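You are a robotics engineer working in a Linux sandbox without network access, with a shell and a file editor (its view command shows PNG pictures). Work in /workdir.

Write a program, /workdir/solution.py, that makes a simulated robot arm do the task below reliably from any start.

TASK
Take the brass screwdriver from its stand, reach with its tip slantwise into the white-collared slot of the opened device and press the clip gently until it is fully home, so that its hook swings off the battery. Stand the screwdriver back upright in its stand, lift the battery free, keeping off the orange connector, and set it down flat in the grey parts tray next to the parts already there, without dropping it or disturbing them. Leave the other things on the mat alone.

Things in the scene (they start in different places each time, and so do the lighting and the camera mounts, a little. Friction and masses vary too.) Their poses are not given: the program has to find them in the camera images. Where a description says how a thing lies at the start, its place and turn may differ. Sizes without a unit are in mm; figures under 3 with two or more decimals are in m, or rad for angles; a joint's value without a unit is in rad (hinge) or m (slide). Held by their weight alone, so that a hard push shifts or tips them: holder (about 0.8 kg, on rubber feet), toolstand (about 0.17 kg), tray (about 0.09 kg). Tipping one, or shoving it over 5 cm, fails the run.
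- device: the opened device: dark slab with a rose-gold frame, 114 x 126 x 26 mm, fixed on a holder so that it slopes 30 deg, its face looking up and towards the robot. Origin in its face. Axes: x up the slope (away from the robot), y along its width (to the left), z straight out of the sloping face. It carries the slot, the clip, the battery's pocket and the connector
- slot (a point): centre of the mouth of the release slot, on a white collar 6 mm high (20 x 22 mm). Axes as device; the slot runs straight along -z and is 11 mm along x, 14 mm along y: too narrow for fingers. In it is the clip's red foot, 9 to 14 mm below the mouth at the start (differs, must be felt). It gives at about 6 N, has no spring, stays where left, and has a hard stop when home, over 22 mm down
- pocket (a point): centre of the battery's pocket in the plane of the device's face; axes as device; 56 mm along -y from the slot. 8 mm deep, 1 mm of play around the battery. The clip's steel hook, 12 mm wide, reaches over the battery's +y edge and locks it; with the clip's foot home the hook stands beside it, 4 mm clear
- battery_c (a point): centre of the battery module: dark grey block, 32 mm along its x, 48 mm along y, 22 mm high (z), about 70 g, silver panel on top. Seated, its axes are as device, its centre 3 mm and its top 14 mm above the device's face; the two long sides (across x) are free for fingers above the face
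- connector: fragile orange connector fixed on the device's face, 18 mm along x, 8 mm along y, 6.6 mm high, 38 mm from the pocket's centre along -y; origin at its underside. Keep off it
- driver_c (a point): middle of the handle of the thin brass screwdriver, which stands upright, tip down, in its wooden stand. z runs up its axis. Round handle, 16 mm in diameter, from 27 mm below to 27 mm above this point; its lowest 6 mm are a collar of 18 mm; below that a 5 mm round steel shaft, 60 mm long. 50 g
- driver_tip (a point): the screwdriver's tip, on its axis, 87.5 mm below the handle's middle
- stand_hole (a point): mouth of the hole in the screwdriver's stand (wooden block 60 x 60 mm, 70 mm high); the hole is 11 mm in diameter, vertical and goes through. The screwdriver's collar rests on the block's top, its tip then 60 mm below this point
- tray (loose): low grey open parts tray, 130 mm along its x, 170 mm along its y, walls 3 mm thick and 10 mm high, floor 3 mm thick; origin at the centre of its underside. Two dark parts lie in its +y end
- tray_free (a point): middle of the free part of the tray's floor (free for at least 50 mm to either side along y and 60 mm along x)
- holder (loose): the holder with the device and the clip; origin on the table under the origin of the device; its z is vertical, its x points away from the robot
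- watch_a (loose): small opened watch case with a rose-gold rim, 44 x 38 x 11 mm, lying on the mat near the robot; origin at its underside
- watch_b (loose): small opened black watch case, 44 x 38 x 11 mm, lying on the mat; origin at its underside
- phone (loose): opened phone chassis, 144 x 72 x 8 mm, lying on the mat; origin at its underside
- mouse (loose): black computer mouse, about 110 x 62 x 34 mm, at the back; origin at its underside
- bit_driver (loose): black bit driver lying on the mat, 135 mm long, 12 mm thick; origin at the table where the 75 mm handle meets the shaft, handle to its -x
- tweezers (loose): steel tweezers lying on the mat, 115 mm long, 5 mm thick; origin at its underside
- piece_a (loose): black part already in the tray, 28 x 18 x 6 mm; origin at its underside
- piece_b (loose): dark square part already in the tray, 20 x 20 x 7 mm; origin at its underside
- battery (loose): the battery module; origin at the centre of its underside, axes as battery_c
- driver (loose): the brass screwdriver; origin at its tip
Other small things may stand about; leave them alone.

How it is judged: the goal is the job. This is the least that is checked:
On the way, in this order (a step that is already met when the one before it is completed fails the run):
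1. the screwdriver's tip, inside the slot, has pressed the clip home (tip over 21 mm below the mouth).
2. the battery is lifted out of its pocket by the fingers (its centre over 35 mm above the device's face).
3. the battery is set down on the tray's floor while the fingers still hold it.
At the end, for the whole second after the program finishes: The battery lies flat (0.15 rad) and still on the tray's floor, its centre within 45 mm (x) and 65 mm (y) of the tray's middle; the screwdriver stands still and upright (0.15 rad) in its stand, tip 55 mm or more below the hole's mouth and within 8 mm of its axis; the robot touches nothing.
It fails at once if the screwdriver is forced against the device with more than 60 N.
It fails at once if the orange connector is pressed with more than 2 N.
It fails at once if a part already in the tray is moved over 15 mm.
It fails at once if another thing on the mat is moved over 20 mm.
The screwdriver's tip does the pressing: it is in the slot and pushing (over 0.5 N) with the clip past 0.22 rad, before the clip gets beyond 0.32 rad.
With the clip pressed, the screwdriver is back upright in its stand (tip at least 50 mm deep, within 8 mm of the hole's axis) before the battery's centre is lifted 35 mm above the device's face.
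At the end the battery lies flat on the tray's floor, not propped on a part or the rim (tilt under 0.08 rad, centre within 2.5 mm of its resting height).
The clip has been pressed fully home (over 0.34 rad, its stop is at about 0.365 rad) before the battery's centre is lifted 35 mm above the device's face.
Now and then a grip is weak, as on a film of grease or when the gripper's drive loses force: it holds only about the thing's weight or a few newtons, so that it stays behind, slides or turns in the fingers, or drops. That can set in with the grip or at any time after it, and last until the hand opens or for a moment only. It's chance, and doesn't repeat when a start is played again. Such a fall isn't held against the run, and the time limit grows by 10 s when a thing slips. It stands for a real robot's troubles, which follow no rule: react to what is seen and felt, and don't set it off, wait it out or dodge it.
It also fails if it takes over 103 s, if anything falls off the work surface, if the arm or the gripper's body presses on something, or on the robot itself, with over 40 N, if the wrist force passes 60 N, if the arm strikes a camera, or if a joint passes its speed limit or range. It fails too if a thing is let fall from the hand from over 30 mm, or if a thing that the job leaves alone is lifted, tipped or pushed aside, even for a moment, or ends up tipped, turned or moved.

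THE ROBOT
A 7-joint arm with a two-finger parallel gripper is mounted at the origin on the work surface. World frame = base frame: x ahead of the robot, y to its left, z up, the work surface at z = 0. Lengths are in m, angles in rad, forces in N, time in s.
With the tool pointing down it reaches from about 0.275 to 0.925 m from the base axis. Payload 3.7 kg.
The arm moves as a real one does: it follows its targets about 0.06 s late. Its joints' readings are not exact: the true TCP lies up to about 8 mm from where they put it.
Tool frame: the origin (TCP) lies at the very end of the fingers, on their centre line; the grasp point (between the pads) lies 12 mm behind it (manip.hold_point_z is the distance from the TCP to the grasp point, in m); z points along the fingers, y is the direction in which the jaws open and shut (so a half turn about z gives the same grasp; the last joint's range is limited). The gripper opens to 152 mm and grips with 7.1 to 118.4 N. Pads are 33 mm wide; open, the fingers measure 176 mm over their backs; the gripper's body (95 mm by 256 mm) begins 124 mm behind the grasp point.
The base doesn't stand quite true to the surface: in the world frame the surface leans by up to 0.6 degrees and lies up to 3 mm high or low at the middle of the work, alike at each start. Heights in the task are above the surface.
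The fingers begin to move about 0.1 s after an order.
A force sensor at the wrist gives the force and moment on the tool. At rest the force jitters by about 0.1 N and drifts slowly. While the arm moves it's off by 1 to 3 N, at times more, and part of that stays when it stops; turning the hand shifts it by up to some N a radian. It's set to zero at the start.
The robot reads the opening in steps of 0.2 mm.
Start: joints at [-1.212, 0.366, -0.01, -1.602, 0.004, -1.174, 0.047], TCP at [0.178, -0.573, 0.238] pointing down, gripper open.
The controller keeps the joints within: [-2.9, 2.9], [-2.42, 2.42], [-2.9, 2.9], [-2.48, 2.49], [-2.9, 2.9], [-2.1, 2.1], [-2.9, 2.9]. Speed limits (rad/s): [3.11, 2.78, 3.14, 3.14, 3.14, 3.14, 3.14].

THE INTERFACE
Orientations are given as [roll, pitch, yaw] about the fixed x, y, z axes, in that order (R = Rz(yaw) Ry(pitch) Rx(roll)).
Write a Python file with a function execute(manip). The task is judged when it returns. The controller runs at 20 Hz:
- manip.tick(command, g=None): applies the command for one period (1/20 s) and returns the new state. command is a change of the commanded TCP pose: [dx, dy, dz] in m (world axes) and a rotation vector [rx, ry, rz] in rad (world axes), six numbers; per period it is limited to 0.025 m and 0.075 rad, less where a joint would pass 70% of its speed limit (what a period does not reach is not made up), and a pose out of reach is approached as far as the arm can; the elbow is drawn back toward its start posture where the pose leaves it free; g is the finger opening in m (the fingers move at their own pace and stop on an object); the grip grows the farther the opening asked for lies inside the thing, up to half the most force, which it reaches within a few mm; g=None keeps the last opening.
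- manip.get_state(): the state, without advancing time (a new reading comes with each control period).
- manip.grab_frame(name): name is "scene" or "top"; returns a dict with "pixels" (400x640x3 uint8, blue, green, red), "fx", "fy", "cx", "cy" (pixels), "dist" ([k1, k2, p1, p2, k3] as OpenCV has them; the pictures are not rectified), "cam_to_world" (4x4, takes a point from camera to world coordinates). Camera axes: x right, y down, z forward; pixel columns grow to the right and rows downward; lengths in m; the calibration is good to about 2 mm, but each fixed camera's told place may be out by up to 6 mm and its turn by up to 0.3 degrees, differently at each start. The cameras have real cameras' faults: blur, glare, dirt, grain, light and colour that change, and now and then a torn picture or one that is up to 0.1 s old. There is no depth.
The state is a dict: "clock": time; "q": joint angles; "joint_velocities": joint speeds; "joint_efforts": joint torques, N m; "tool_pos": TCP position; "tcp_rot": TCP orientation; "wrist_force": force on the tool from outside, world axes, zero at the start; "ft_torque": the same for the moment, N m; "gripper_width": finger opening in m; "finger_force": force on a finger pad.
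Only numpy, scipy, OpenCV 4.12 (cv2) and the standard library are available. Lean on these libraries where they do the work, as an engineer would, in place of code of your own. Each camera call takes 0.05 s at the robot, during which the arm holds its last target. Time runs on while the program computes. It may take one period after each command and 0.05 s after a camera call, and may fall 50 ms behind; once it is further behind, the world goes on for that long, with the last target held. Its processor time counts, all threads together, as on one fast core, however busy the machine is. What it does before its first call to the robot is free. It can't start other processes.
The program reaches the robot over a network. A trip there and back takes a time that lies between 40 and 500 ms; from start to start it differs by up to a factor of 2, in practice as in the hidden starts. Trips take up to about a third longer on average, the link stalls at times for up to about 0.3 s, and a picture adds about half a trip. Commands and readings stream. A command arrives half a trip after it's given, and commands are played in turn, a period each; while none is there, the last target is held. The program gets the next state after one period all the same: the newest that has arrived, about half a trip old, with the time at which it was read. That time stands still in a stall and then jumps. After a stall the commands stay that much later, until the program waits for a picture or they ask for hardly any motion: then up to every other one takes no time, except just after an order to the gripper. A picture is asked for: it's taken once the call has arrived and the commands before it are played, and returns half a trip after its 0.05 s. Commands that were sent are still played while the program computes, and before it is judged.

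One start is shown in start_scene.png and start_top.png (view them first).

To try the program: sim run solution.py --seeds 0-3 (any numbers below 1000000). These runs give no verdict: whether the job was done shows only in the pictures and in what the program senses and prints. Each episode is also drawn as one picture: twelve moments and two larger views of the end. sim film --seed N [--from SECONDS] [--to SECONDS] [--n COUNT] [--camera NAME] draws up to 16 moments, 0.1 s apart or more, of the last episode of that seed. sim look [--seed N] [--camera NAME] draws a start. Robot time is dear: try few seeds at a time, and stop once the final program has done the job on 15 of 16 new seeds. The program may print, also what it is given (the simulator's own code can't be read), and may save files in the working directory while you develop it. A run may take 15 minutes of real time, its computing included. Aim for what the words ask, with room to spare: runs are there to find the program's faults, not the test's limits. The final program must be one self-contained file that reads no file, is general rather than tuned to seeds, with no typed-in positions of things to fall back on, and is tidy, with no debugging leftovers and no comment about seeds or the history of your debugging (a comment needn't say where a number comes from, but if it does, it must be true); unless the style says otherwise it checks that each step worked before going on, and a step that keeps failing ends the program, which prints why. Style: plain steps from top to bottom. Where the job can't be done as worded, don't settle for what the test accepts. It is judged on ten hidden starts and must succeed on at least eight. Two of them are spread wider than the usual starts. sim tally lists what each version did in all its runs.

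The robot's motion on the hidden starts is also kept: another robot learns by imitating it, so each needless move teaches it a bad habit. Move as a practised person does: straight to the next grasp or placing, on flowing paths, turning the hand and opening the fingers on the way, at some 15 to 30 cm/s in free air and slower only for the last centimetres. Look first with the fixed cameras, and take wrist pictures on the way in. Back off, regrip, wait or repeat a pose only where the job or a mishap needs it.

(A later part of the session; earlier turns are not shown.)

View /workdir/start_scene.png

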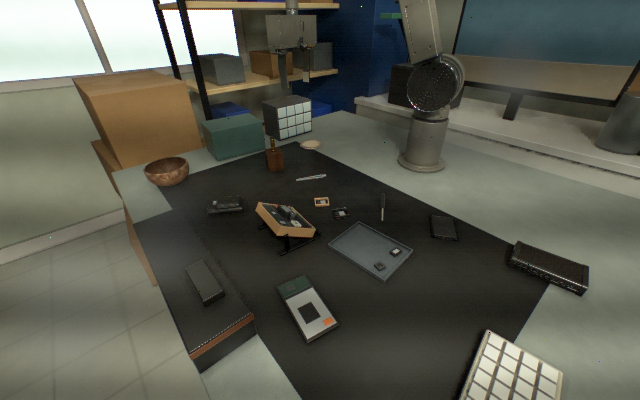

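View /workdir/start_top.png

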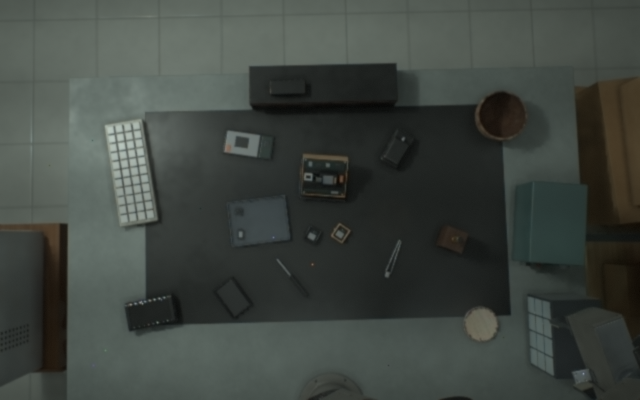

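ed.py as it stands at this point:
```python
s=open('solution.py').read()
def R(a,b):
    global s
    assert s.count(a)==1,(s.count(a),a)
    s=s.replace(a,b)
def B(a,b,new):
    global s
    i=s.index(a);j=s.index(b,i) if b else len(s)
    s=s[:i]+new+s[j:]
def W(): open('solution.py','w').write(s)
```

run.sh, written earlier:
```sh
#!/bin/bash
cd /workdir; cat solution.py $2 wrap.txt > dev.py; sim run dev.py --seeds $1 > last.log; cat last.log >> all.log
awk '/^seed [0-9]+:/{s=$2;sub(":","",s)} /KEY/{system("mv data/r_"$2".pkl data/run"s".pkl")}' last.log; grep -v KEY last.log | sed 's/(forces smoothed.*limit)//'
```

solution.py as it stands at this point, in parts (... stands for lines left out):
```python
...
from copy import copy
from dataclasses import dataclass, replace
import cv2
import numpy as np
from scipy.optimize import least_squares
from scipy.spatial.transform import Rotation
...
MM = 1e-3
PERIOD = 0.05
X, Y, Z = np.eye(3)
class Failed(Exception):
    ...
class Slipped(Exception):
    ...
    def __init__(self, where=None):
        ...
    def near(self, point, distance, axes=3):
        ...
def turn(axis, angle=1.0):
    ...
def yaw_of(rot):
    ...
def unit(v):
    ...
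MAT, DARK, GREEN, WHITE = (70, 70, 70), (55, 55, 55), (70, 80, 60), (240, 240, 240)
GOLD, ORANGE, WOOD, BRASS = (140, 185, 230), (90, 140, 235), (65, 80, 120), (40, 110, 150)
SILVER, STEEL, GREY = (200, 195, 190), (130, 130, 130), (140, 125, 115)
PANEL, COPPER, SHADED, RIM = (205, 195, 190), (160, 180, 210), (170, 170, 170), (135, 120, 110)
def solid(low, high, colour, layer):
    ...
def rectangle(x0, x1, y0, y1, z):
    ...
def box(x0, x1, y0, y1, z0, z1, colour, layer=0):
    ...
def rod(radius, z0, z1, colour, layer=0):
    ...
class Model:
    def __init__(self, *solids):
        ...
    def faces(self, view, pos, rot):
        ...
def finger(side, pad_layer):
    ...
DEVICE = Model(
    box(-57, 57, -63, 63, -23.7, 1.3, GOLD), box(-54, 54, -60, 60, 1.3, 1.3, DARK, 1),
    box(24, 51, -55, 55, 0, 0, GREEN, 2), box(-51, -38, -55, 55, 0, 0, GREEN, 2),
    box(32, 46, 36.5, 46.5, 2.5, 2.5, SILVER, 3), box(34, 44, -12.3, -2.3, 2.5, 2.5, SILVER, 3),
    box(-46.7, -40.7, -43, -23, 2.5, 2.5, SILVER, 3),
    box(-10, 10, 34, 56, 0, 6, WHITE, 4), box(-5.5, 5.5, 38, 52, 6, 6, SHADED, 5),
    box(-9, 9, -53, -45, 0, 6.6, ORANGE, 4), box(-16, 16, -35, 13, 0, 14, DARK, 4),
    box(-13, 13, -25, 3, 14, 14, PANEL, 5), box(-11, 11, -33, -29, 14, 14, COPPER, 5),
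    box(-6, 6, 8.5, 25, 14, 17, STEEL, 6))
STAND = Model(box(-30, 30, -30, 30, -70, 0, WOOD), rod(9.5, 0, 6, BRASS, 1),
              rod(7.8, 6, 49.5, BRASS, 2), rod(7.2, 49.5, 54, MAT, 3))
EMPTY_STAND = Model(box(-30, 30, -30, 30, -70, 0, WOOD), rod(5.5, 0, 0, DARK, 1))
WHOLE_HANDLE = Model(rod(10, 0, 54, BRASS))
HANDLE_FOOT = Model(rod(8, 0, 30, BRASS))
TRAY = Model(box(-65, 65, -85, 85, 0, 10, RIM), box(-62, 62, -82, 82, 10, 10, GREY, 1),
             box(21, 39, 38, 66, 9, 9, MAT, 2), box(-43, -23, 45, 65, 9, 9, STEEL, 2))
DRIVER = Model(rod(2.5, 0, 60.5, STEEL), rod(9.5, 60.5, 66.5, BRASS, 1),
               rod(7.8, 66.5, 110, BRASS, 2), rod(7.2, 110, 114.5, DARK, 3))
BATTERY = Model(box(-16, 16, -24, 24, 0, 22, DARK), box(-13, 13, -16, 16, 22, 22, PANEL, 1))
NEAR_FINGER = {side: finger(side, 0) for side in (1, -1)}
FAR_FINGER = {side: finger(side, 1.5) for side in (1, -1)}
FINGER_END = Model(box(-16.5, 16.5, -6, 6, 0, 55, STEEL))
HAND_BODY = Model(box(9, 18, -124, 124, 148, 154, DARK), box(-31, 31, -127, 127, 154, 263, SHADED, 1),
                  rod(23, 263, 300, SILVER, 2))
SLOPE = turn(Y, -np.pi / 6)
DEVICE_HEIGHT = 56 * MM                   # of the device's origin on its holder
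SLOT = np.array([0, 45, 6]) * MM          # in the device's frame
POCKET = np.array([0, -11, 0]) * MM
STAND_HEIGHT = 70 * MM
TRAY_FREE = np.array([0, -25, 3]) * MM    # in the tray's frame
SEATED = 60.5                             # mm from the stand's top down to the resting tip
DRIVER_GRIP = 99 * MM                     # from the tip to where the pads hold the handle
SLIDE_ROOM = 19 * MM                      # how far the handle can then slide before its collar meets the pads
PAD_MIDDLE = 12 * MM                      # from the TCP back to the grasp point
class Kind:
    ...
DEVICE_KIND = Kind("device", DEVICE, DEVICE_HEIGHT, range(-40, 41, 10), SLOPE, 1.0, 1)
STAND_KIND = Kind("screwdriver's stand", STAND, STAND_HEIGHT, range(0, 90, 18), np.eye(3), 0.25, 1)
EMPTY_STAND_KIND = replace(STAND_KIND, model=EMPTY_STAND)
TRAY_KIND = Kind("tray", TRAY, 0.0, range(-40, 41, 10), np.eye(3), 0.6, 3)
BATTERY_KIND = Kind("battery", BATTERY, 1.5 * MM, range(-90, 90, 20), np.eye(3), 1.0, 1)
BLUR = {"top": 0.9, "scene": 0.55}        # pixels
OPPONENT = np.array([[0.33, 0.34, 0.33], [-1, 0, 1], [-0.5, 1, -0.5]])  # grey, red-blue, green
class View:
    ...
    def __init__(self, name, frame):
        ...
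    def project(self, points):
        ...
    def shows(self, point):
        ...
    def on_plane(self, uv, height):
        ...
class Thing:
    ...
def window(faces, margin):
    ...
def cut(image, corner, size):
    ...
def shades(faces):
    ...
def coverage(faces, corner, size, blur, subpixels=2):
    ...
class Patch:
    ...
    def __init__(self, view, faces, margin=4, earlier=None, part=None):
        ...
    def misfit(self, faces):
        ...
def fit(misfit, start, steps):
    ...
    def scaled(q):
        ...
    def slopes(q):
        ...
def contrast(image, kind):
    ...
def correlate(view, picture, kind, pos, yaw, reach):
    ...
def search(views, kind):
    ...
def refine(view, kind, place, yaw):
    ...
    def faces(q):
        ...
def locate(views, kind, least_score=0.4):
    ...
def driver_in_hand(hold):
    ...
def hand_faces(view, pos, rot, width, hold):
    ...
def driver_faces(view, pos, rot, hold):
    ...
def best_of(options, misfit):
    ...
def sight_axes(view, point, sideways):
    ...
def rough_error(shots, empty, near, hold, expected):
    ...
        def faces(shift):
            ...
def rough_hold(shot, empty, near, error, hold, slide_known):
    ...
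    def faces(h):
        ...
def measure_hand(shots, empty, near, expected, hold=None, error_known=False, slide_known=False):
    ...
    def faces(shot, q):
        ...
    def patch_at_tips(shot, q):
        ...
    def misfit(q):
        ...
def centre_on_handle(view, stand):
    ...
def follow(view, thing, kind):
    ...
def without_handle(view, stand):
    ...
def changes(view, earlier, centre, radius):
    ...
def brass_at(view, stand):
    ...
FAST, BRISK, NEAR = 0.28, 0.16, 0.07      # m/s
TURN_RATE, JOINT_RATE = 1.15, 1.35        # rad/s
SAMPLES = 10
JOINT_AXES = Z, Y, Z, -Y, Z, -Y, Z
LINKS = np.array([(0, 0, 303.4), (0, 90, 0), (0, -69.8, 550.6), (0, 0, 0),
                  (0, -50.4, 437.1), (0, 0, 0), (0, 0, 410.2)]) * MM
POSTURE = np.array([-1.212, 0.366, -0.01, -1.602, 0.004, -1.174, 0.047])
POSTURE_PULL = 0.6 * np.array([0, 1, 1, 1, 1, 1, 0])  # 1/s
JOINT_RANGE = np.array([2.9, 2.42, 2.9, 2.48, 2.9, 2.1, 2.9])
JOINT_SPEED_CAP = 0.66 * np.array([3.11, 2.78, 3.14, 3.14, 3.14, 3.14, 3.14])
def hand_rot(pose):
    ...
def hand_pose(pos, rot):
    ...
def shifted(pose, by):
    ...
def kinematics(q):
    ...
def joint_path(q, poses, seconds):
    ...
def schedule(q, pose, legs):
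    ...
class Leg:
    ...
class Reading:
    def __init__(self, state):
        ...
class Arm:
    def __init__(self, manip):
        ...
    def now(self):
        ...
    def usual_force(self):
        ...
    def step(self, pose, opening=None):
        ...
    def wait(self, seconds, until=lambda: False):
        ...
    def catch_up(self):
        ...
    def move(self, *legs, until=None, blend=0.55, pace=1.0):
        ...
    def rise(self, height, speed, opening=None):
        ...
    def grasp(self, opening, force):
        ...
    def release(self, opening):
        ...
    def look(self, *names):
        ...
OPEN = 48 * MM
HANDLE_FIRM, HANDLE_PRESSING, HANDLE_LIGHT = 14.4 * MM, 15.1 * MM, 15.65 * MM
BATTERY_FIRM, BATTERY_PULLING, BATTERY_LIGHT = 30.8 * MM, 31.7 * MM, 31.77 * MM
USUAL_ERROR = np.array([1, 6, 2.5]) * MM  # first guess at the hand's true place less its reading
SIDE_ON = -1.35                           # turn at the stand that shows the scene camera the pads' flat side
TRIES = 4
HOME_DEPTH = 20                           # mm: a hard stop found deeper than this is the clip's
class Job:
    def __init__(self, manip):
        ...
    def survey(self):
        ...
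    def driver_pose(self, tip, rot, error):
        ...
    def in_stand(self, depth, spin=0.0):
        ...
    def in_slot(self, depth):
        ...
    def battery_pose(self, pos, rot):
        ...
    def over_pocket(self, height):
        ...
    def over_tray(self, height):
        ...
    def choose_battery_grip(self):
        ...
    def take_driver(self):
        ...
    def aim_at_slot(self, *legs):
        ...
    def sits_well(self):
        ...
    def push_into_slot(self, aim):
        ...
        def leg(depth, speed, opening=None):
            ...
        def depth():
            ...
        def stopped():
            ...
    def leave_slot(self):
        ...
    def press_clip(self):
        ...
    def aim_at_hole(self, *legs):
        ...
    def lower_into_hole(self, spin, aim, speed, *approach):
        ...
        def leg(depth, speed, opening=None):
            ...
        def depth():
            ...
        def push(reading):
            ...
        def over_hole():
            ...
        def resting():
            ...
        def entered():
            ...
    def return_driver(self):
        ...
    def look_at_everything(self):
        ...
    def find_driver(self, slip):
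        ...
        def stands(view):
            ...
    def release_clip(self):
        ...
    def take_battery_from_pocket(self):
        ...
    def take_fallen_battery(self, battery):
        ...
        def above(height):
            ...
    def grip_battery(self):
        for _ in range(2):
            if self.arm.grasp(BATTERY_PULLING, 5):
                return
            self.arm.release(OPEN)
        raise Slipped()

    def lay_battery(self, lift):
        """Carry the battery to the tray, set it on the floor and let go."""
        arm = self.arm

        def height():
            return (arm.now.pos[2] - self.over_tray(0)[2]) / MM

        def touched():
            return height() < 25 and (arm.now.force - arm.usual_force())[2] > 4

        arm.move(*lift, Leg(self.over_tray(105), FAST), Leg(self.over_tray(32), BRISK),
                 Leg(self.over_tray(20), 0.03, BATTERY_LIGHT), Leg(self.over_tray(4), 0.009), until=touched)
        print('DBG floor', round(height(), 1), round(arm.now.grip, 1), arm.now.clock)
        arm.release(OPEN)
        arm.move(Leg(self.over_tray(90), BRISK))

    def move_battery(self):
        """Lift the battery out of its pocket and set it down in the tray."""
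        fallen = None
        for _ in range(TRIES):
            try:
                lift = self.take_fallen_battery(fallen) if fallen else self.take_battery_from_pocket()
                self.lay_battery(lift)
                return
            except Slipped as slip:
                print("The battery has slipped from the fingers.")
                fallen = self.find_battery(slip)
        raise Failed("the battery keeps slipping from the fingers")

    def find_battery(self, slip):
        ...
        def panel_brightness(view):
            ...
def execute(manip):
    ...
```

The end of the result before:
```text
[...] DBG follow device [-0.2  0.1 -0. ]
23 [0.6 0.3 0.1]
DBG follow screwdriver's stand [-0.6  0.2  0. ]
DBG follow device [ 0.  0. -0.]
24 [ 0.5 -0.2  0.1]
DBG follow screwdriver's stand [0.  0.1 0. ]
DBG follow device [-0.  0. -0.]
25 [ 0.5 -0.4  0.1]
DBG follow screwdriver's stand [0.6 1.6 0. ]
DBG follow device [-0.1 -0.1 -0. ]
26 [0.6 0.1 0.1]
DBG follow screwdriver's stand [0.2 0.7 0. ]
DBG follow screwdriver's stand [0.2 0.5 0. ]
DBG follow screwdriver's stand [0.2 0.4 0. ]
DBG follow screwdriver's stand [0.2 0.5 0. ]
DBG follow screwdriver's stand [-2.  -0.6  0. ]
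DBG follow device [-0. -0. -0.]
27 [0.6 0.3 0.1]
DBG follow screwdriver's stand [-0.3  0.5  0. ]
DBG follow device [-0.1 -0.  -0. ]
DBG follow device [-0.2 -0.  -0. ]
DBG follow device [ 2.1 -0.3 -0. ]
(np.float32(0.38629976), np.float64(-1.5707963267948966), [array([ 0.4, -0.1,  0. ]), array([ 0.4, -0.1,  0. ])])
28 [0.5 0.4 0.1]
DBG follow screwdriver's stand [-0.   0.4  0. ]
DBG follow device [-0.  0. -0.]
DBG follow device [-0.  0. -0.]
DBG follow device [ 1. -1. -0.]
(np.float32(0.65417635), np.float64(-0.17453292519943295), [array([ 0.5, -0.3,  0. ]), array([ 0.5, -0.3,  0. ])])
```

```bash
cd /workdir; export OPENBLAS_NUM_THREADS=1; t(){ (echo "FAULTS='$2'.split()"; cat inj.txt) > inj_now.txt; ./run.sh $1 inj_now.txt | grep -v "printed\|drawn\|batt \|floor"; }
t 26 "hole"; t 25 "hole pocket"; t 27 "slide"
```

```text
seed 26: ran (53.78 s, 2.59 s of it while the program computed)
  peaks : {'wrist_N': 22.71, 'joint_speed': 0.44}
    DBG [ 0.574 -0.14   0.055] (1, 0)
    DBG es [-3.513  6.772  2.746]
    DBG ed [1.466 7.026 3.342] hold [-3.293 -0.651  4.965]
    DBG stop True 25.3 giving 6.2 40
    DBG moved [0.047 0.164 6.664] tip [-0.628  0.     0.11 ]
    INJECT hole
    DBG mouth 0.7 [-0.186 -0.921]
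    The tip has missed the stand's hole; aiming again.
    DBG follow screwdriver's stand [ 1.099  0.089 -0.   ]
    DBG side [-3.999  5.279 37.454]
    DBG mouth 0.9 [-0.336 -0.527]
    The tip has missed the stand's hole; aiming again.
    DBG follow screwdriver's stand [-0.004 -0.175  0.   ]
    DBG side [-1.544  7.815 26.993]
    DBG mouth -0.1 [-0.14 -0.62]
    The tip has missed the stand's hole; aiming again.
    DBG follow screwdriver's stand [-0.054 -0.017  0.   ]
    DBG side [-2.234  8.557 14.71 ]
    DBG mouth 4.2 [-0.196 -0.229]
    DBG seat 59.2 5.6
    Done: the battery lies in the tray and the screwdriver stands in its stand.
1 run
seed 25: ran (50.86 s, 2.12 s of it while the program computed)
  peaks : {'wrist_N': 24.05, 'joint_speed': 0.44}
    DBG [ 0.549 -0.025  0.056] (1, 0)
    DBG es [2.149 5.434 2.923]
    DBG ed [-1.935  4.259  1.826] hold [ 3.841  2.501 -2.58 ]
    DBG stop True 26.7 giving 5.9 43
    DBG moved [-0.137  0.296 11.066] tip [-1.235  0.     0.137]
    INJECT hole
    DBG mouth -0.2 [-0.681 -0.621]
    The tip has missed the stand's hole; aiming again.
    DBG follow screwdriver's stand [-0.077  0.794  0.   ]
    DBG side [ 5.186  7.682 21.735]
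    DBG mouth 4.3 [-0.399 -0.294]
    DBG seat 60.7 5.6
    INJECT pocket
    The battery has slipped from the fingers.
    Done: the battery lies in the tray and the screwdriver stands in its stand.
1 run
seed 27: ran (66.86 s, 4.05 s of it while the program computed)
  peaks : {'wrist_N': 18.74, 'joint_speed': 0.4}
    DBG [0.685 0.022 0.055] (1, 0)
    DBG es [0.131 4.76  2.617]
    DBG ed [3.454 6.197 0.901] hold [-2.017 -0.718 27.799]
    INJECT slide
    DBG stop False 32.5 giving 0.0 0
    DBG moved [ -2.077  21.83  -42.411] tip [ 1.833  0.    21.8  ]
    The tip has not reached the clip's stop.
    The screwdriver has shifted in the fingers; standing it back to grip it again.
    DBG follow screwdriver's stand [-0.309  0.538  0.   ]
    DBG side [ -8.293  21.112 -32.465]
    DBG mouth 4.1 [-0.267 -0.431]
    DBG seat 59.9 5.6
    DBG es [4.545 6.759 3.676]
    DBG ed [3.307 6.008 1.749] hold [ 2.967 -0.459 14.937]
    DBG stop True 26.5 giving 5.8 44
    DBG moved [  0.673   0.099 -11.309] tip [1.798 0.    0.089]
    DBG mouth 4.6 [-0.24  -0.304]
    DBG seat 60.3 5.5
    Done: the battery lies in the tray and the screwdriver stands in its stand.
1 run
```

```bash
cd /workdir; cp solution.py sol_dbg.py; sed -i '/DBG/d' solution.py; python3 - <<'E'
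from ed import *
B("    def lay_battery","    def move_battery",'''    def lay_battery(self, lift):
        """Carry the battery to the tray, set it on the floor and let go."""
        arm = self.arm

        def touched():
            return arm.now.pos[2] < self.over_tray(26)[2] and (arm.now.force - arm.usual_force())[2] > 4

        felt = arm.move(*lift, Leg(self.over_tray(105), FAST), Leg(self.over_tray(33), BRISK),
                        Leg(self.over_tray(21), 0.03, BATTERY_LIGHT), Leg(self.over_tray(6), 0.009), until=touched)
        arm.release(OPEN)
        arm.move(Leg(self.over_tray(90), BRISK))
        if not felt:
            print("The tray's floor was not felt; checking with the cameras.")
            if self.find_battery(Slipped(arm.pose[:3])) is None:
                raise Slipped()

''')
W()
E
awk 'length>120' solution.py; wc -l solution.py; sed -n '/^# -* moving/,$p' solution.py
```

```text
1024 solution.py
# ---------------------------------------------------------------- moving and feeling

FAST, BRISK, NEAR = 0.28, 0.16, 0.07      # m/s
TURN_RATE, JOINT_RATE = 1.15, 1.35        # rad/s
SAMPLES = 10
JOINT_AXES = Z, Y, Z, -Y, Z, -Y, Z
LINKS = np.array([(0, 0, 303.4), (0, 90, 0), (0, -69.8, 550.6), (0, 0, 0),
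                  (0, -50.4, 437.1), (0, 0, 0), (0, 0, 410.2)]) * MM
POSTURE = np.array([-1.212, 0.366, -0.01, -1.602, 0.004, -1.174, 0.047])
POSTURE_PULL = 0.6 * np.array([0, 1, 1, 1, 1, 1, 0])  # 1/s
JOINT_RANGE = np.array([2.9, 2.42, 2.9, 2.48, 2.9, 2.1, 2.9])
JOINT_SPEED_CAP = 0.66 * np.array([3.11, 2.78, 3.14, 3.14, 3.14, 3.14, 3.14])


def hand_rot(pose):
    """A pose is (x, y, z, tilt about x, tilt about y, yaw). The hand's z runs from the TCP to the wrist."""
    return turn([pose[3], pose[4], 0]) @ turn(Z, pose[5])


def hand_pose(pos, rot):
    tilt = np.cross(Z, rot[:, 2]) / np.sinc(np.arccos(np.clip(rot[2, 2], -1, 1)) / np.pi)
    return np.r_[pos, tilt[:2], yaw_of(turn(-tilt) @ rot)]


def shifted(pose, by):
    return pose + np.r_[by, 0, 0, 0]


def kinematics(q):
    """The hand's place and axes at the joint angles q, and the Jacobian."""
    pos, rot, origins, axes = np.zeros(3), np.eye(3), [], []
    for axis, angle, link in zip(JOINT_AXES, q, LINKS):
        origins.append(pos)
        axes.append(rot @ axis)
        rot = rot @ turn(axis, angle)
        pos = pos + rot @ link
    return pos, rot * (-1, 1, -1), np.c_[np.cross(axes, pos - origins), axes].T


def joint_path(q, poses, seconds):
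    """The joint angles with which the controller will follow the poses from q."""
    path = []
    for pose, duration in zip(poses, seconds):
        for pull in min(duration, 0.5) * POSTURE_PULL, 0:
            pos, rot, jacobian = kinematics(q)
            drift = pull * (POSTURE - q)
            gap = np.r_[pose[:3] - pos, cv2.Rodrigues(hand_rot(pose) @ rot.T)[0].ravel()] - jacobian @ drift
            q = q + drift + jacobian.T @ np.linalg.solve(jacobian @ jacobian.T + 1e-5 * np.eye(6), gap)
        path.append(q)
    return np.array(path)


def schedule(q, pose, legs):
    """Poses along the legs, SAMPLES to a leg, with their times and joint angles."""
    ends = [pose] + [leg.pose for leg in legs]
    poses = np.vstack([pose] + [np.linspace(a, b, SAMPLES + 1)[1:] for a, b in zip(ends, ends[1:])])
    changes, speeds = np.diff(poses, axis=0), np.repeat([leg.speed for leg in legs], SAMPLES)
    seconds = np.maximum(np.linalg.norm(changes[:, :3], axis=1) / speeds,
                         np.linalg.norm(changes[:, 3:], axis=1) / TURN_RATE)
    joints = joint_path(q, poses, np.r_[0, seconds])
    seconds = np.maximum(seconds, np.abs(np.diff(joints, axis=0)).max(1) / JOINT_RATE)
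    return poses, np.r_[0, np.cumsum(seconds)], joints


@dataclass
class Leg:
    pose: np.ndarray
    speed: float
    opening: float = None  # ordered as the leg begins


class Reading:
    def __init__(self, state):
        self.clock = state["clock"]
        self.q, self.pos = np.array(state["q"]), np.array(state["tool_pos"])
        self.rot = Rotation.from_euler("xyz", state["tcp_rot"]).as_matrix() @ np.diag([1, -1, -1])
        self.force = np.array(state["wrist_force"])
        self.width, self.grip = state["gripper_width"], state["finger_force"]
        self.capped = np.any(np.abs(state["joint_velocities"]) > JOINT_SPEED_CAP)


class Arm:
    def __init__(self, manip):
        self.manip = manip
        self.readings = [Reading(manip.get_state())]
        self.pose = hand_pose(self.now.pos, self.now.rot)
        self.holding = False

    @property
    def now(self):
        return self.readings[-1]

    def usual_force(self):
        return np.median([r.force for r in self.readings[-14:-3]], axis=0)

    def step(self, pose, opening=None):
        spin = Rotation.from_matrix(hand_rot(pose) @ hand_rot(self.pose).T).as_rotvec()
        self.readings.append(Reading(self.manip.tick(np.r_[pose[:3] - self.pose[:3], spin], opening)))
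        self.pose = pose
        if self.holding and all(r.grip < 0.05 for r in self.readings[-4:]):
            self.holding = False
            raise Slipped(self.readings[-5].pos)

    def wait(self, seconds, until=lambda: False):
        for _ in range(round(seconds / PERIOD)):
            if until():
                return True
            self.step(self.pose)
        return until()

    def catch_up(self):
        """At rest: if the controller has dropped part of a motion, go on from where the arm is."""
        actual = hand_pose(self.now.pos, self.now.rot)
        gap = actual - self.pose
        if np.linalg.norm(gap[:3]) > 5 * MM or np.linalg.norm(gap[3:]) > 0.04:
            self.pose = actual

    def move(self, *legs, until=None, blend=0.55, pace=1.0):
        """Run through the legs with corners and ends smoothed. True if until() has stopped it."""
        poses, times, _ = schedule(self.now.q, self.pose, legs)
        ticks = times / (PERIOD * pace)
        starts = [int(tick) for tick in ticks[:-1:SAMPLES]]
        poses = np.array([np.interp(np.arange(ticks[-1] + 1.001), ticks, column) for column in poses.T]).T
        kernel = np.hanning(round(blend / PERIOD) + 2)[1:-1]
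        steps = np.array([np.convolve(d, kernel / kernel.sum()) for d in np.diff(poses, axis=0).T]).T
        for i, pose in enumerate(self.pose + np.cumsum(steps, axis=0)):
            openings = [leg.opening for leg, start in zip(legs, starts) if start == i and leg.opening]
            self.step(pose, openings[-1] if openings else None)
            if until and until():
                return True
            if self.now.capped:
                self.wait(1.2)
                self.catch_up()
                rest = legs[np.searchsorted(starts, i, "right") - 1:]
                return self.move(*rest, until=until, blend=blend, pace=0.6 * pace)
        return bool(until) and self.wait(0.5, until)

    def rise(self, height, speed, opening=None):
        """A leg straight up to at least the given height."""
        return Leg(shifted(self.pose, max(height - self.pose[2], MM) * Z), speed, opening)

    def grasp(self, opening, force):
        """Close softly while the joints settle, and tell whether a thing is then held with that force."""
        for gap in np.linspace(12 * MM, 0, 12):
            self.step(self.pose, opening + gap)
        self.holding = self.wait(1.3, lambda: self.now.grip > force and self.now.width < opening + 2 * MM)
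        return self.holding

    def release(self, opening):
        """Ease off any push and open the fingers."""
        self.holding = False
        width = self.now.width
        self.step(shifted(self.pose, np.clip(self.now.pos[2] - self.pose[2], 0, 2 * MM) * Z), opening)
        self.wait(0.3, lambda: self.now.width > width + 2 * MM)

    def look(self, *names):
        """A (view, reading) shot from each of the named cameras."""
        shots = []
        for name in names:
            view = View(name, self.manip.grab_frame(name))
            self.readings.append(Reading(self.manip.get_state()))
            shots.append((view, self.now))
        return shots


# ---------------------------------------------------------------- the steps of the job

# Finger openings. The arm is stiff and its readings come late, so contacts are made with a
# grip that lets the thing slide before the force grows large.
OPEN = 48 * MM
HANDLE_FIRM, HANDLE_PRESSING, HANDLE_LIGHT = 14.4 * MM, 15.1 * MM, 15.65 * MM
BATTERY_FIRM, BATTERY_PULLING, BATTERY_LIGHT = 30.8 * MM, 31.7 * MM, 31.77 * MM
USUAL_ERROR = np.array([1, 6, 2.5]) * MM  # first guess at the hand's true place less its reading
SIDE_ON = -1.35                           # turn at the stand that shows the scene camera the pads' flat side
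TRIES = 4
HOME_DEPTH = 20                           # mm: a hard stop found deeper than this is the clip's


class Job:
    def __init__(self, manip):
        self.arm = Arm(manip)
        self.aside = self.arm.pose          # the start pose leaves both cameras a clear view
        self.stand_error = USUAL_ERROR      # the hand's true place less its reading, at the stand
        self.device_error = USUAL_ERROR     # the same at the device

    def survey(self):
        """Find the device, the stand and the tray."""
        kinds = DEVICE_KIND, STAND_KIND, TRAY_KIND
        for _ in range(TRIES):
            views = [view for view, _ in self.arm.look("top", "scene")]
            things = [locate(views, kind) for kind in kinds]
            missing = [kind.name for kind, thing in zip(kinds, things) if thing is None]
            if not missing:
                break
        else:
            raise Failed("the cameras do not show the " + " or the ".join(missing))
        self.device, self.stand, self.tray = things
        self.empty = {view.name: view for view in views}
        centre_on_handle(views[1], self.stand)

        # At the stand the jaws close across the scene camera's line of sight, where it sees best.
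        sight = self.empty["scene"].eye - self.stand.pos
        self.upright = turn(Z, np.arctan2(sight[1], sight[0]))

        # Near the base the arm cannot tilt the hand by the whole slope: a slanted grip makes up the rest.
        self.lean = -np.interp(np.linalg.norm(self.device.pos[:2]), [0.45, 0.65], [0.30, 0])
        self.hold = np.array([0, 0, self.lean])
        self.choose_battery_grip()

    def driver_pose(self, tip, rot, error):
        offset, axes = driver_in_hand(self.hold)
        return hand_pose(tip - rot @ axes.T @ offset - error, rot @ axes.T)

    def in_stand(self, depth, spin=0.0):
        """The pose with the screwdriver's tip depth mm down the stand's hole."""
        return self.driver_pose(self.stand.pos - depth * MM * Z, self.upright @ turn(Z, spin), self.stand_error)

    def in_slot(self, depth):
        """The pose with the screwdriver's tip depth mm down the slot."""
        tip = self.device.pos + self.device.rot @ (SLOT - depth * MM * Z)
        return self.driver_pose(tip, self.device.rot, self.device_error)

    def battery_pose(self, pos, rot):
        """The pose astride a battery with axes rot, with the pads' lowest corner level with pos."""
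        side, lean = self.battery_grip
        lift = 16.5 * MM * abs(np.sin(lean)) * rot[:, 2]
        return hand_pose(pos + lift - self.device_error, rot @ turn(X, lean) @ turn(Z, side * np.pi / 2))

    def over_pocket(self, height):
        """The pose with the fingers' ends height mm above the device's face."""
        return self.battery_pose(self.device.pos + self.device.rot @ (POCKET + height * MM * Z), self.device.rot)

    def over_tray(self, height):
        """The pose with the fingers' ends height mm above the free part of the tray's floor."""
        return self.battery_pose(self.tray.pos + self.tray.rot @ (TRAY_FREE + height * MM * Z), self.tray.rot)

    def choose_battery_grip(self):
        """Pick the hand's side, and the least sideways lean that keeps the joints off their limits."""
        q = schedule(self.arm.now.q, self.arm.pose, [Leg(self.in_stand(0), NEAR)])[2][-1]
        costs = {}
        for lean in 0, 0.1, -0.1, 0.2, -0.2, 0.3, -0.3:
            if costs and min(costs.values()) < 4 + 12 * abs(lean):
                break
            for side in 1, -1:
                self.battery_grip = side, lean
                poses = self.over_pocket(70), self.over_pocket(4), self.over_tray(105)
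                _, times, joints = schedule(q, self.in_stand(0), [Leg(pose, FAST) for pose in poses])
                excess = np.maximum(np.abs(joints).max(0) - JOINT_RANGE + ([0.02] * 6 + [0.2]), 0)
                costs[side, lean] = times[-1] + 12 * abs(lean) + excess @ ([200] * 6 + [20])
        self.battery_grip = min(costs, key=costs.get)

    def take_driver(self):
        """Grip the screwdriver in its stand."""
        arm = self.arm
        self.hold = np.array([0, 0, self.lean])
        for _ in range(TRIES):
            arm.move(Leg(self.in_stand(SEATED - 46), FAST, OPEN))
            arm.wait(0.15)
            shots = arm.look("scene")
            self.stand_error, _ = measure_hand(shots, self.empty, self.stand, self.stand_error)
            arm.move(Leg(self.in_stand(SEATED - 32), NEAR), Leg(self.in_stand(SEATED - 5), NEAR),
                     Leg(self.in_stand(SEATED), 0.02), blend=0.4)
            if arm.grasp(HANDLE_FIRM, 15):
                return
            print("No firm hold of the screwdriver; gripping again.")
            arm.release(OPEN)
        raise Failed("the fingers get no firm hold of the screwdriver")

    def aim_at_slot(self, *legs):
        """Bring the tip over the slot and see where hand and screwdriver are."""
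        self.arm.move(*legs, Leg(self.in_slot(-19), BRISK))
        self.arm.wait(0.2)
        shots = self.arm.look("top", "scene")
        self.device_error, self.hold = measure_hand(shots, self.empty, self.device, self.device_error, self.hold)
        self.arm.wait(PERIOD)
        self.arm.catch_up()
        return shots

    def sits_well(self):
        return np.all(np.abs(self.hold - (0, 0, self.lean)) < (14 * MM, 11 * MM, 0.09))

    def push_into_slot(self, aim):
        """Push along the slot until something hard is met: its depth in mm, or None."""
        arm, axis = self.arm, self.device.rot[:, 2]
        mouth = self.in_slot(0)[:3]
        pushes, free = [], [arm.now.force @ axis]

        def leg(depth, speed, opening=None):
            return Leg(shifted(self.in_slot(depth), aim), speed, opening)

        def depth():
            return (mouth - arm.now.pos) @ axis / MM

        def stopped():
            push = arm.now.force @ axis - np.median(free[-20:])
            if push < 2.5 or depth() < -10:
                free.append(arm.now.force @ axis)
                return False
            pushes.append(push)
            giving = np.median(pushes) if len(pushes) > 5 else 7.0
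            return push > (5 if depth() < 4 else np.clip(giving + 3.5, 9, 13))

        met = arm.move(leg(-14, 0.05, HANDLE_PRESSING), leg(21.5, 0.012), leg(33, 0.004), until=stopped, blend=0.3)
        return depth() if met else None

    def leave_slot(self):
        """Draw the tip out and see how the screwdriver now sits: how far it has slid up, in mm."""
        arm, before = self.arm, self.hold
        arm.move(Leg(self.in_slot(5), NEAR), Leg(self.in_slot(-19), NEAR, HANDLE_FIRM), blend=0.25)
        arm.wait(0.2)
        _, self.hold = measure_hand(arm.look("scene"), self.empty, self.device, self.device_error, before,
                                    error_known=True)
        return (self.hold[1] - before[1]) / MM

    def press_clip(self):
        """Press the clip to its stop. False if the screwdriver must be gripped afresh first."""
        taken = self.in_stand(0)
        self.aim_at_slot(Leg(self.in_stand(-50), BRISK), Leg(self.in_slot(-60), FAST))

        # Where the screwdriver lies in the fingers tells how far off the hand was when it gripped.
        if self.sits_well():
            self.stand_error = self.stand.pos - taken[:3] - hand_rot(taken) @ driver_in_hand(self.hold)[0]
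        else:
            self.stand_error = self.stand_error - self.hold[0] * hand_rot(taken)[:, 0]

        for attempt, aim in enumerate([(0, 0, 0), (0, 0, 0), (4, 0, 0), (-4, 0, 0), (0, 5, 0), (0, -5, 0)]):
            if attempt and self.sits_well():
                top_view, _ = self.aim_at_slot()[0]
                follow(top_view, self.device, DEVICE_KIND)
            if not self.sits_well():
                print("The screwdriver has shifted in the fingers; standing it back to grip it again.")
                return False
            depth = self.push_into_slot(self.device.rot @ aim * MM)
            slide = self.leave_slot()
            if depth is not None and depth - max(slide - 2, 0) > HOME_DEPTH:
                return True
            print("The tip has not reached the clip's stop.")
        raise Failed("the tip does not get down to the clip's stop")

    def aim_at_hole(self, *legs):
        """Over the stand, turn the pads flat to the scene camera and see how the screwdriver lies between them."""
        self.arm.move(*legs, Leg(self.in_stand(-20, SIDE_ON), BRISK))
        self.arm.wait(0.2)
        shots = self.arm.look("scene")
        behind = {"scene": without_handle(self.empty["scene"], self.stand)}
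        _, self.hold = measure_hand(shots, behind, self.stand, self.stand_error, self.hold,
                                    error_known=True, slide_known=True)
        follow(shots[0][0], self.stand, EMPTY_STAND_KIND)

    def lower_into_hole(self, spin, aim, speed, *approach):
        """Lower the screwdriver until it rests on something, and tell whether its tip is then down the hole."""
        arm = self.arm
        mouth = shifted(self.in_stand(0, spin), aim * MM * self.upright[:, 0])
        speed = np.clip((SLIDE_ROOM - self.hold[1]) / 1.3, 0.0025, speed)
        free = []

        def leg(depth, speed, opening=None):
            return Leg(shifted(mouth, -depth * MM * Z), speed, opening)

        def depth():
            return (mouth[2] - arm.now.pos[2]) / MM

        def push(reading):
            return reading.force[2] - np.median(free[-10:])

        def over_hole():
            return np.linalg.norm(arm.now.pos[:2] - mouth[:2]) < 15 * MM

        def resting():
            if len(free) < 5 or depth() < -3 and push(arm.now) < 2.5:
                free.append(arm.now.force[2])
            return all(push(r) > (3.5 if depth() > -12 else 6) for r in arm.readings[-2:])

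        def entered():
            return depth() > 4 and push(arm.now) < 2

        arm.move(*approach, leg(-16, NEAR, HANDLE_LIGHT), leg(-4, 0.018), leg(20, speed),
                 until=lambda: over_hole() and (resting() or entered()))
        if not over_hole():
            raise Failed("the arm does not get over the stand")
        if not arm.wait(0.8, entered):
            self.hold = self.hold + (0, depth() * MM, 0)  # the tip is on the block: that tells the slide
            return False
        arm.move(leg(54, NEAR), leg(68, min(speed, 0.01)), until=resting, blend=0.3)
        if depth() < 25:
            self.hold = self.hold + (0, depth() * MM, 0)
        return depth() > 45

    def return_driver(self):
        """Stand the screwdriver back in its stand and let go."""
        arm, away = self.arm, Leg(self.in_slot(-60), BRISK)
        if self.sits_well():
            seated = self.lower_into_hole(0, 0, 0.015, away, Leg(self.in_stand(-50), FAST))
        else:
            self.aim_at_hole(away, Leg(self.in_stand(-50, SIDE_ON), FAST))
            seated = self.lower_into_hole(SIDE_ON, 0, 0.008)
        aims = [0, 4, -4, 8, -8]  # mm along the line of sight, which the camera cannot judge
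        while not seated:
            if not aims:
                raise Failed("the screwdriver does not go into its stand")
            print("The tip has missed the stand's hole; aiming again.")
            self.aim_at_hole(arm.rise(self.in_stand(-18)[2], NEAR))
            seated = self.lower_into_hole(SIDE_ON, aims.pop(0), 0.005)
        arm.release(OPEN)

    def look_at_everything(self):
        """After a mishap: take the hand out of the way and look with both cameras."""
        self.arm.move(self.arm.rise(0.2, BRISK, OPEN), Leg(self.aside, FAST))
        return [view for view, _ in self.arm.look("top", "scene")]

    def find_driver(self, slip):
        """After a slip: make sure that the screwdriver is in its stand."""
        def stands(view):
            return brass_at(view, self.stand) > 0.55 * brass_at(self.empty["scene"], self.stand)

        if slip.near(self.in_stand(0), 30 * MM, axes=2):
            self.hold = np.array([0, 0, self.lean])
            self.arm.move(self.arm.rise(self.in_stand(0)[2], BRISK, OPEN), Leg(self.in_stand(0), BRISK))
            if stands(self.arm.look("scene")[0][0]):
                return
        if not stands(self.look_at_everything()[1]):
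            raise Failed("the screwdriver has fallen outside its stand")

    def release_clip(self):
        """Press the clip home with the screwdriver and stand the screwdriver back."""
        for _ in range(TRIES):
            pressed = False
            try:
                self.take_driver()
                pressed = self.press_clip()
                self.return_driver()
            except Slipped as slip:
                print("The screwdriver has slipped from the fingers.")
                self.find_driver(slip)
            if pressed:
                return
        raise Failed("the clip could not be pressed home")

    def take_battery_from_pocket(self):
        """Grip the battery in its pocket: the legs that lift it clear."""
        arm = self.arm
        way_in = [Leg(self.over_pocket(70), FAST, OPEN)]
        if np.linalg.norm(arm.pose[:2] - self.stand.pos[:2]) < 50 * MM:
            way_in.insert(0, arm.rise(self.stand.pos[2] + 100 * MM, FAST))
        arm.move(*way_in, Leg(self.over_pocket(22), BRISK), Leg(self.over_pocket(5.5), 0.03))
        self.grip_battery()
        # The hand has given way to the battery as it closed: lift from where it is now.
        return [Leg(shifted(self.over_pocket(19), arm.now.pos - arm.pose[:3]), 0.05),
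                Leg(self.over_pocket(45), BRISK), Leg(self.over_pocket(75), BRISK, BATTERY_FIRM)]

    def take_fallen_battery(self, battery):
        """Grip the battery where it lies flat: the legs that lift it clear."""
        def above(height):
            return self.battery_pose(battery.pos + height * MM * Z, battery.rot)

        self.battery_grip = (1 if self.tray.pos[1] > 0 else -1), 0
        if hand_rot(above(0))[:, 0] @ battery.pos < 0:
            battery.rot = battery.rot @ turn(Z, np.pi)
        self.arm.move(Leg(above(140), FAST, OPEN + 8 * MM), Leg(above(35), BRISK), Leg(above(12), 0.04))
        self.grip_battery()
        lifted = [shifted(self.arm.pose, height * MM * Z) for height in (20, 140)]
        return [Leg(lifted[0], 0.05), Leg(lifted[1], BRISK, BATTERY_FIRM)]

    def grip_battery(self):
        for _ in range(2):
            if self.arm.grasp(BATTERY_PULLING, 5):
                return
            self.arm.release(OPEN)
        raise Slipped()

    def lay_battery(self, lift):
        """Carry the battery to the tray, set it on the floor and let go."""
        arm = self.arm

        def touched():
            return arm.now.pos[2] < self.over_tray(26)[2] and (arm.now.force - arm.usual_force())[2] > 4

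        felt = arm.move(*lift, Leg(self.over_tray(105), FAST), Leg(self.over_tray(33), BRISK),
                        Leg(self.over_tray(21), 0.03, BATTERY_LIGHT), Leg(self.over_tray(6), 0.009), until=touched)
        arm.release(OPEN)
        arm.move(Leg(self.over_tray(90), BRISK))
        if not felt:
            print("The tray's floor was not felt; checking with the cameras.")
            if self.find_battery(Slipped(arm.pose[:3])) is None:
                raise Slipped()

    def move_battery(self):
        """Lift the battery out of its pocket and set it down in the tray."""
        fallen = None
        for _ in range(TRIES):
            try:
                lift = self.take_fallen_battery(fallen) if fallen else self.take_battery_from_pocket()
                self.lay_battery(lift)
                return
            except Slipped as slip:
                print("The battery has slipped from the fingers.")
                fallen = self.find_battery(slip)
        raise Failed("the battery keeps slipping from the fingers")

    def find_battery(self, slip):
        """After a slip: the battery where it has fallen, or None if it is in its pocket."""
        def panel_brightness(view):
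            panel = self.device.pos + self.device.bias["top"] + self.device.rot @ (POCKET + 14 * MM * Z)
            spot = view.project(panel)[0].tolist()
            return cv2.getRectSubPix(view.image, (5, 5), spot).mean() - np.median(
                cv2.getRectSubPix(view.image, (31, 31), spot))

        if slip.near(self.over_pocket(0), 19 * MM):
            return None
        views = self.look_at_everything()
        if panel_brightness(views[0]) > 0.5 * panel_brightness(self.empty["top"]):
            return None
        centre = self.device.pos if slip.where is None else slip.where
        changed = [changes(view, self.empty[view.name], centre, 0.2) for view in views]
        battery = locate(changed, BATTERY_KIND, least_score=0.5)
        if battery is None or np.linalg.norm((battery.pos - self.device.pos)[:2]) < 100 * MM:
            raise Failed("the battery has fallen and does not lie flat where the fingers can reach it")
        return battery


def execute(manip):
    job = Job(manip)
    try:
        job.survey()
        job.release_clip()
        job.move_battery()
        print("Done: the battery lies in the tray and the screwdriver stands in its stand.")
    except Failed as reason:
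        print("Stopped:", reason)
```

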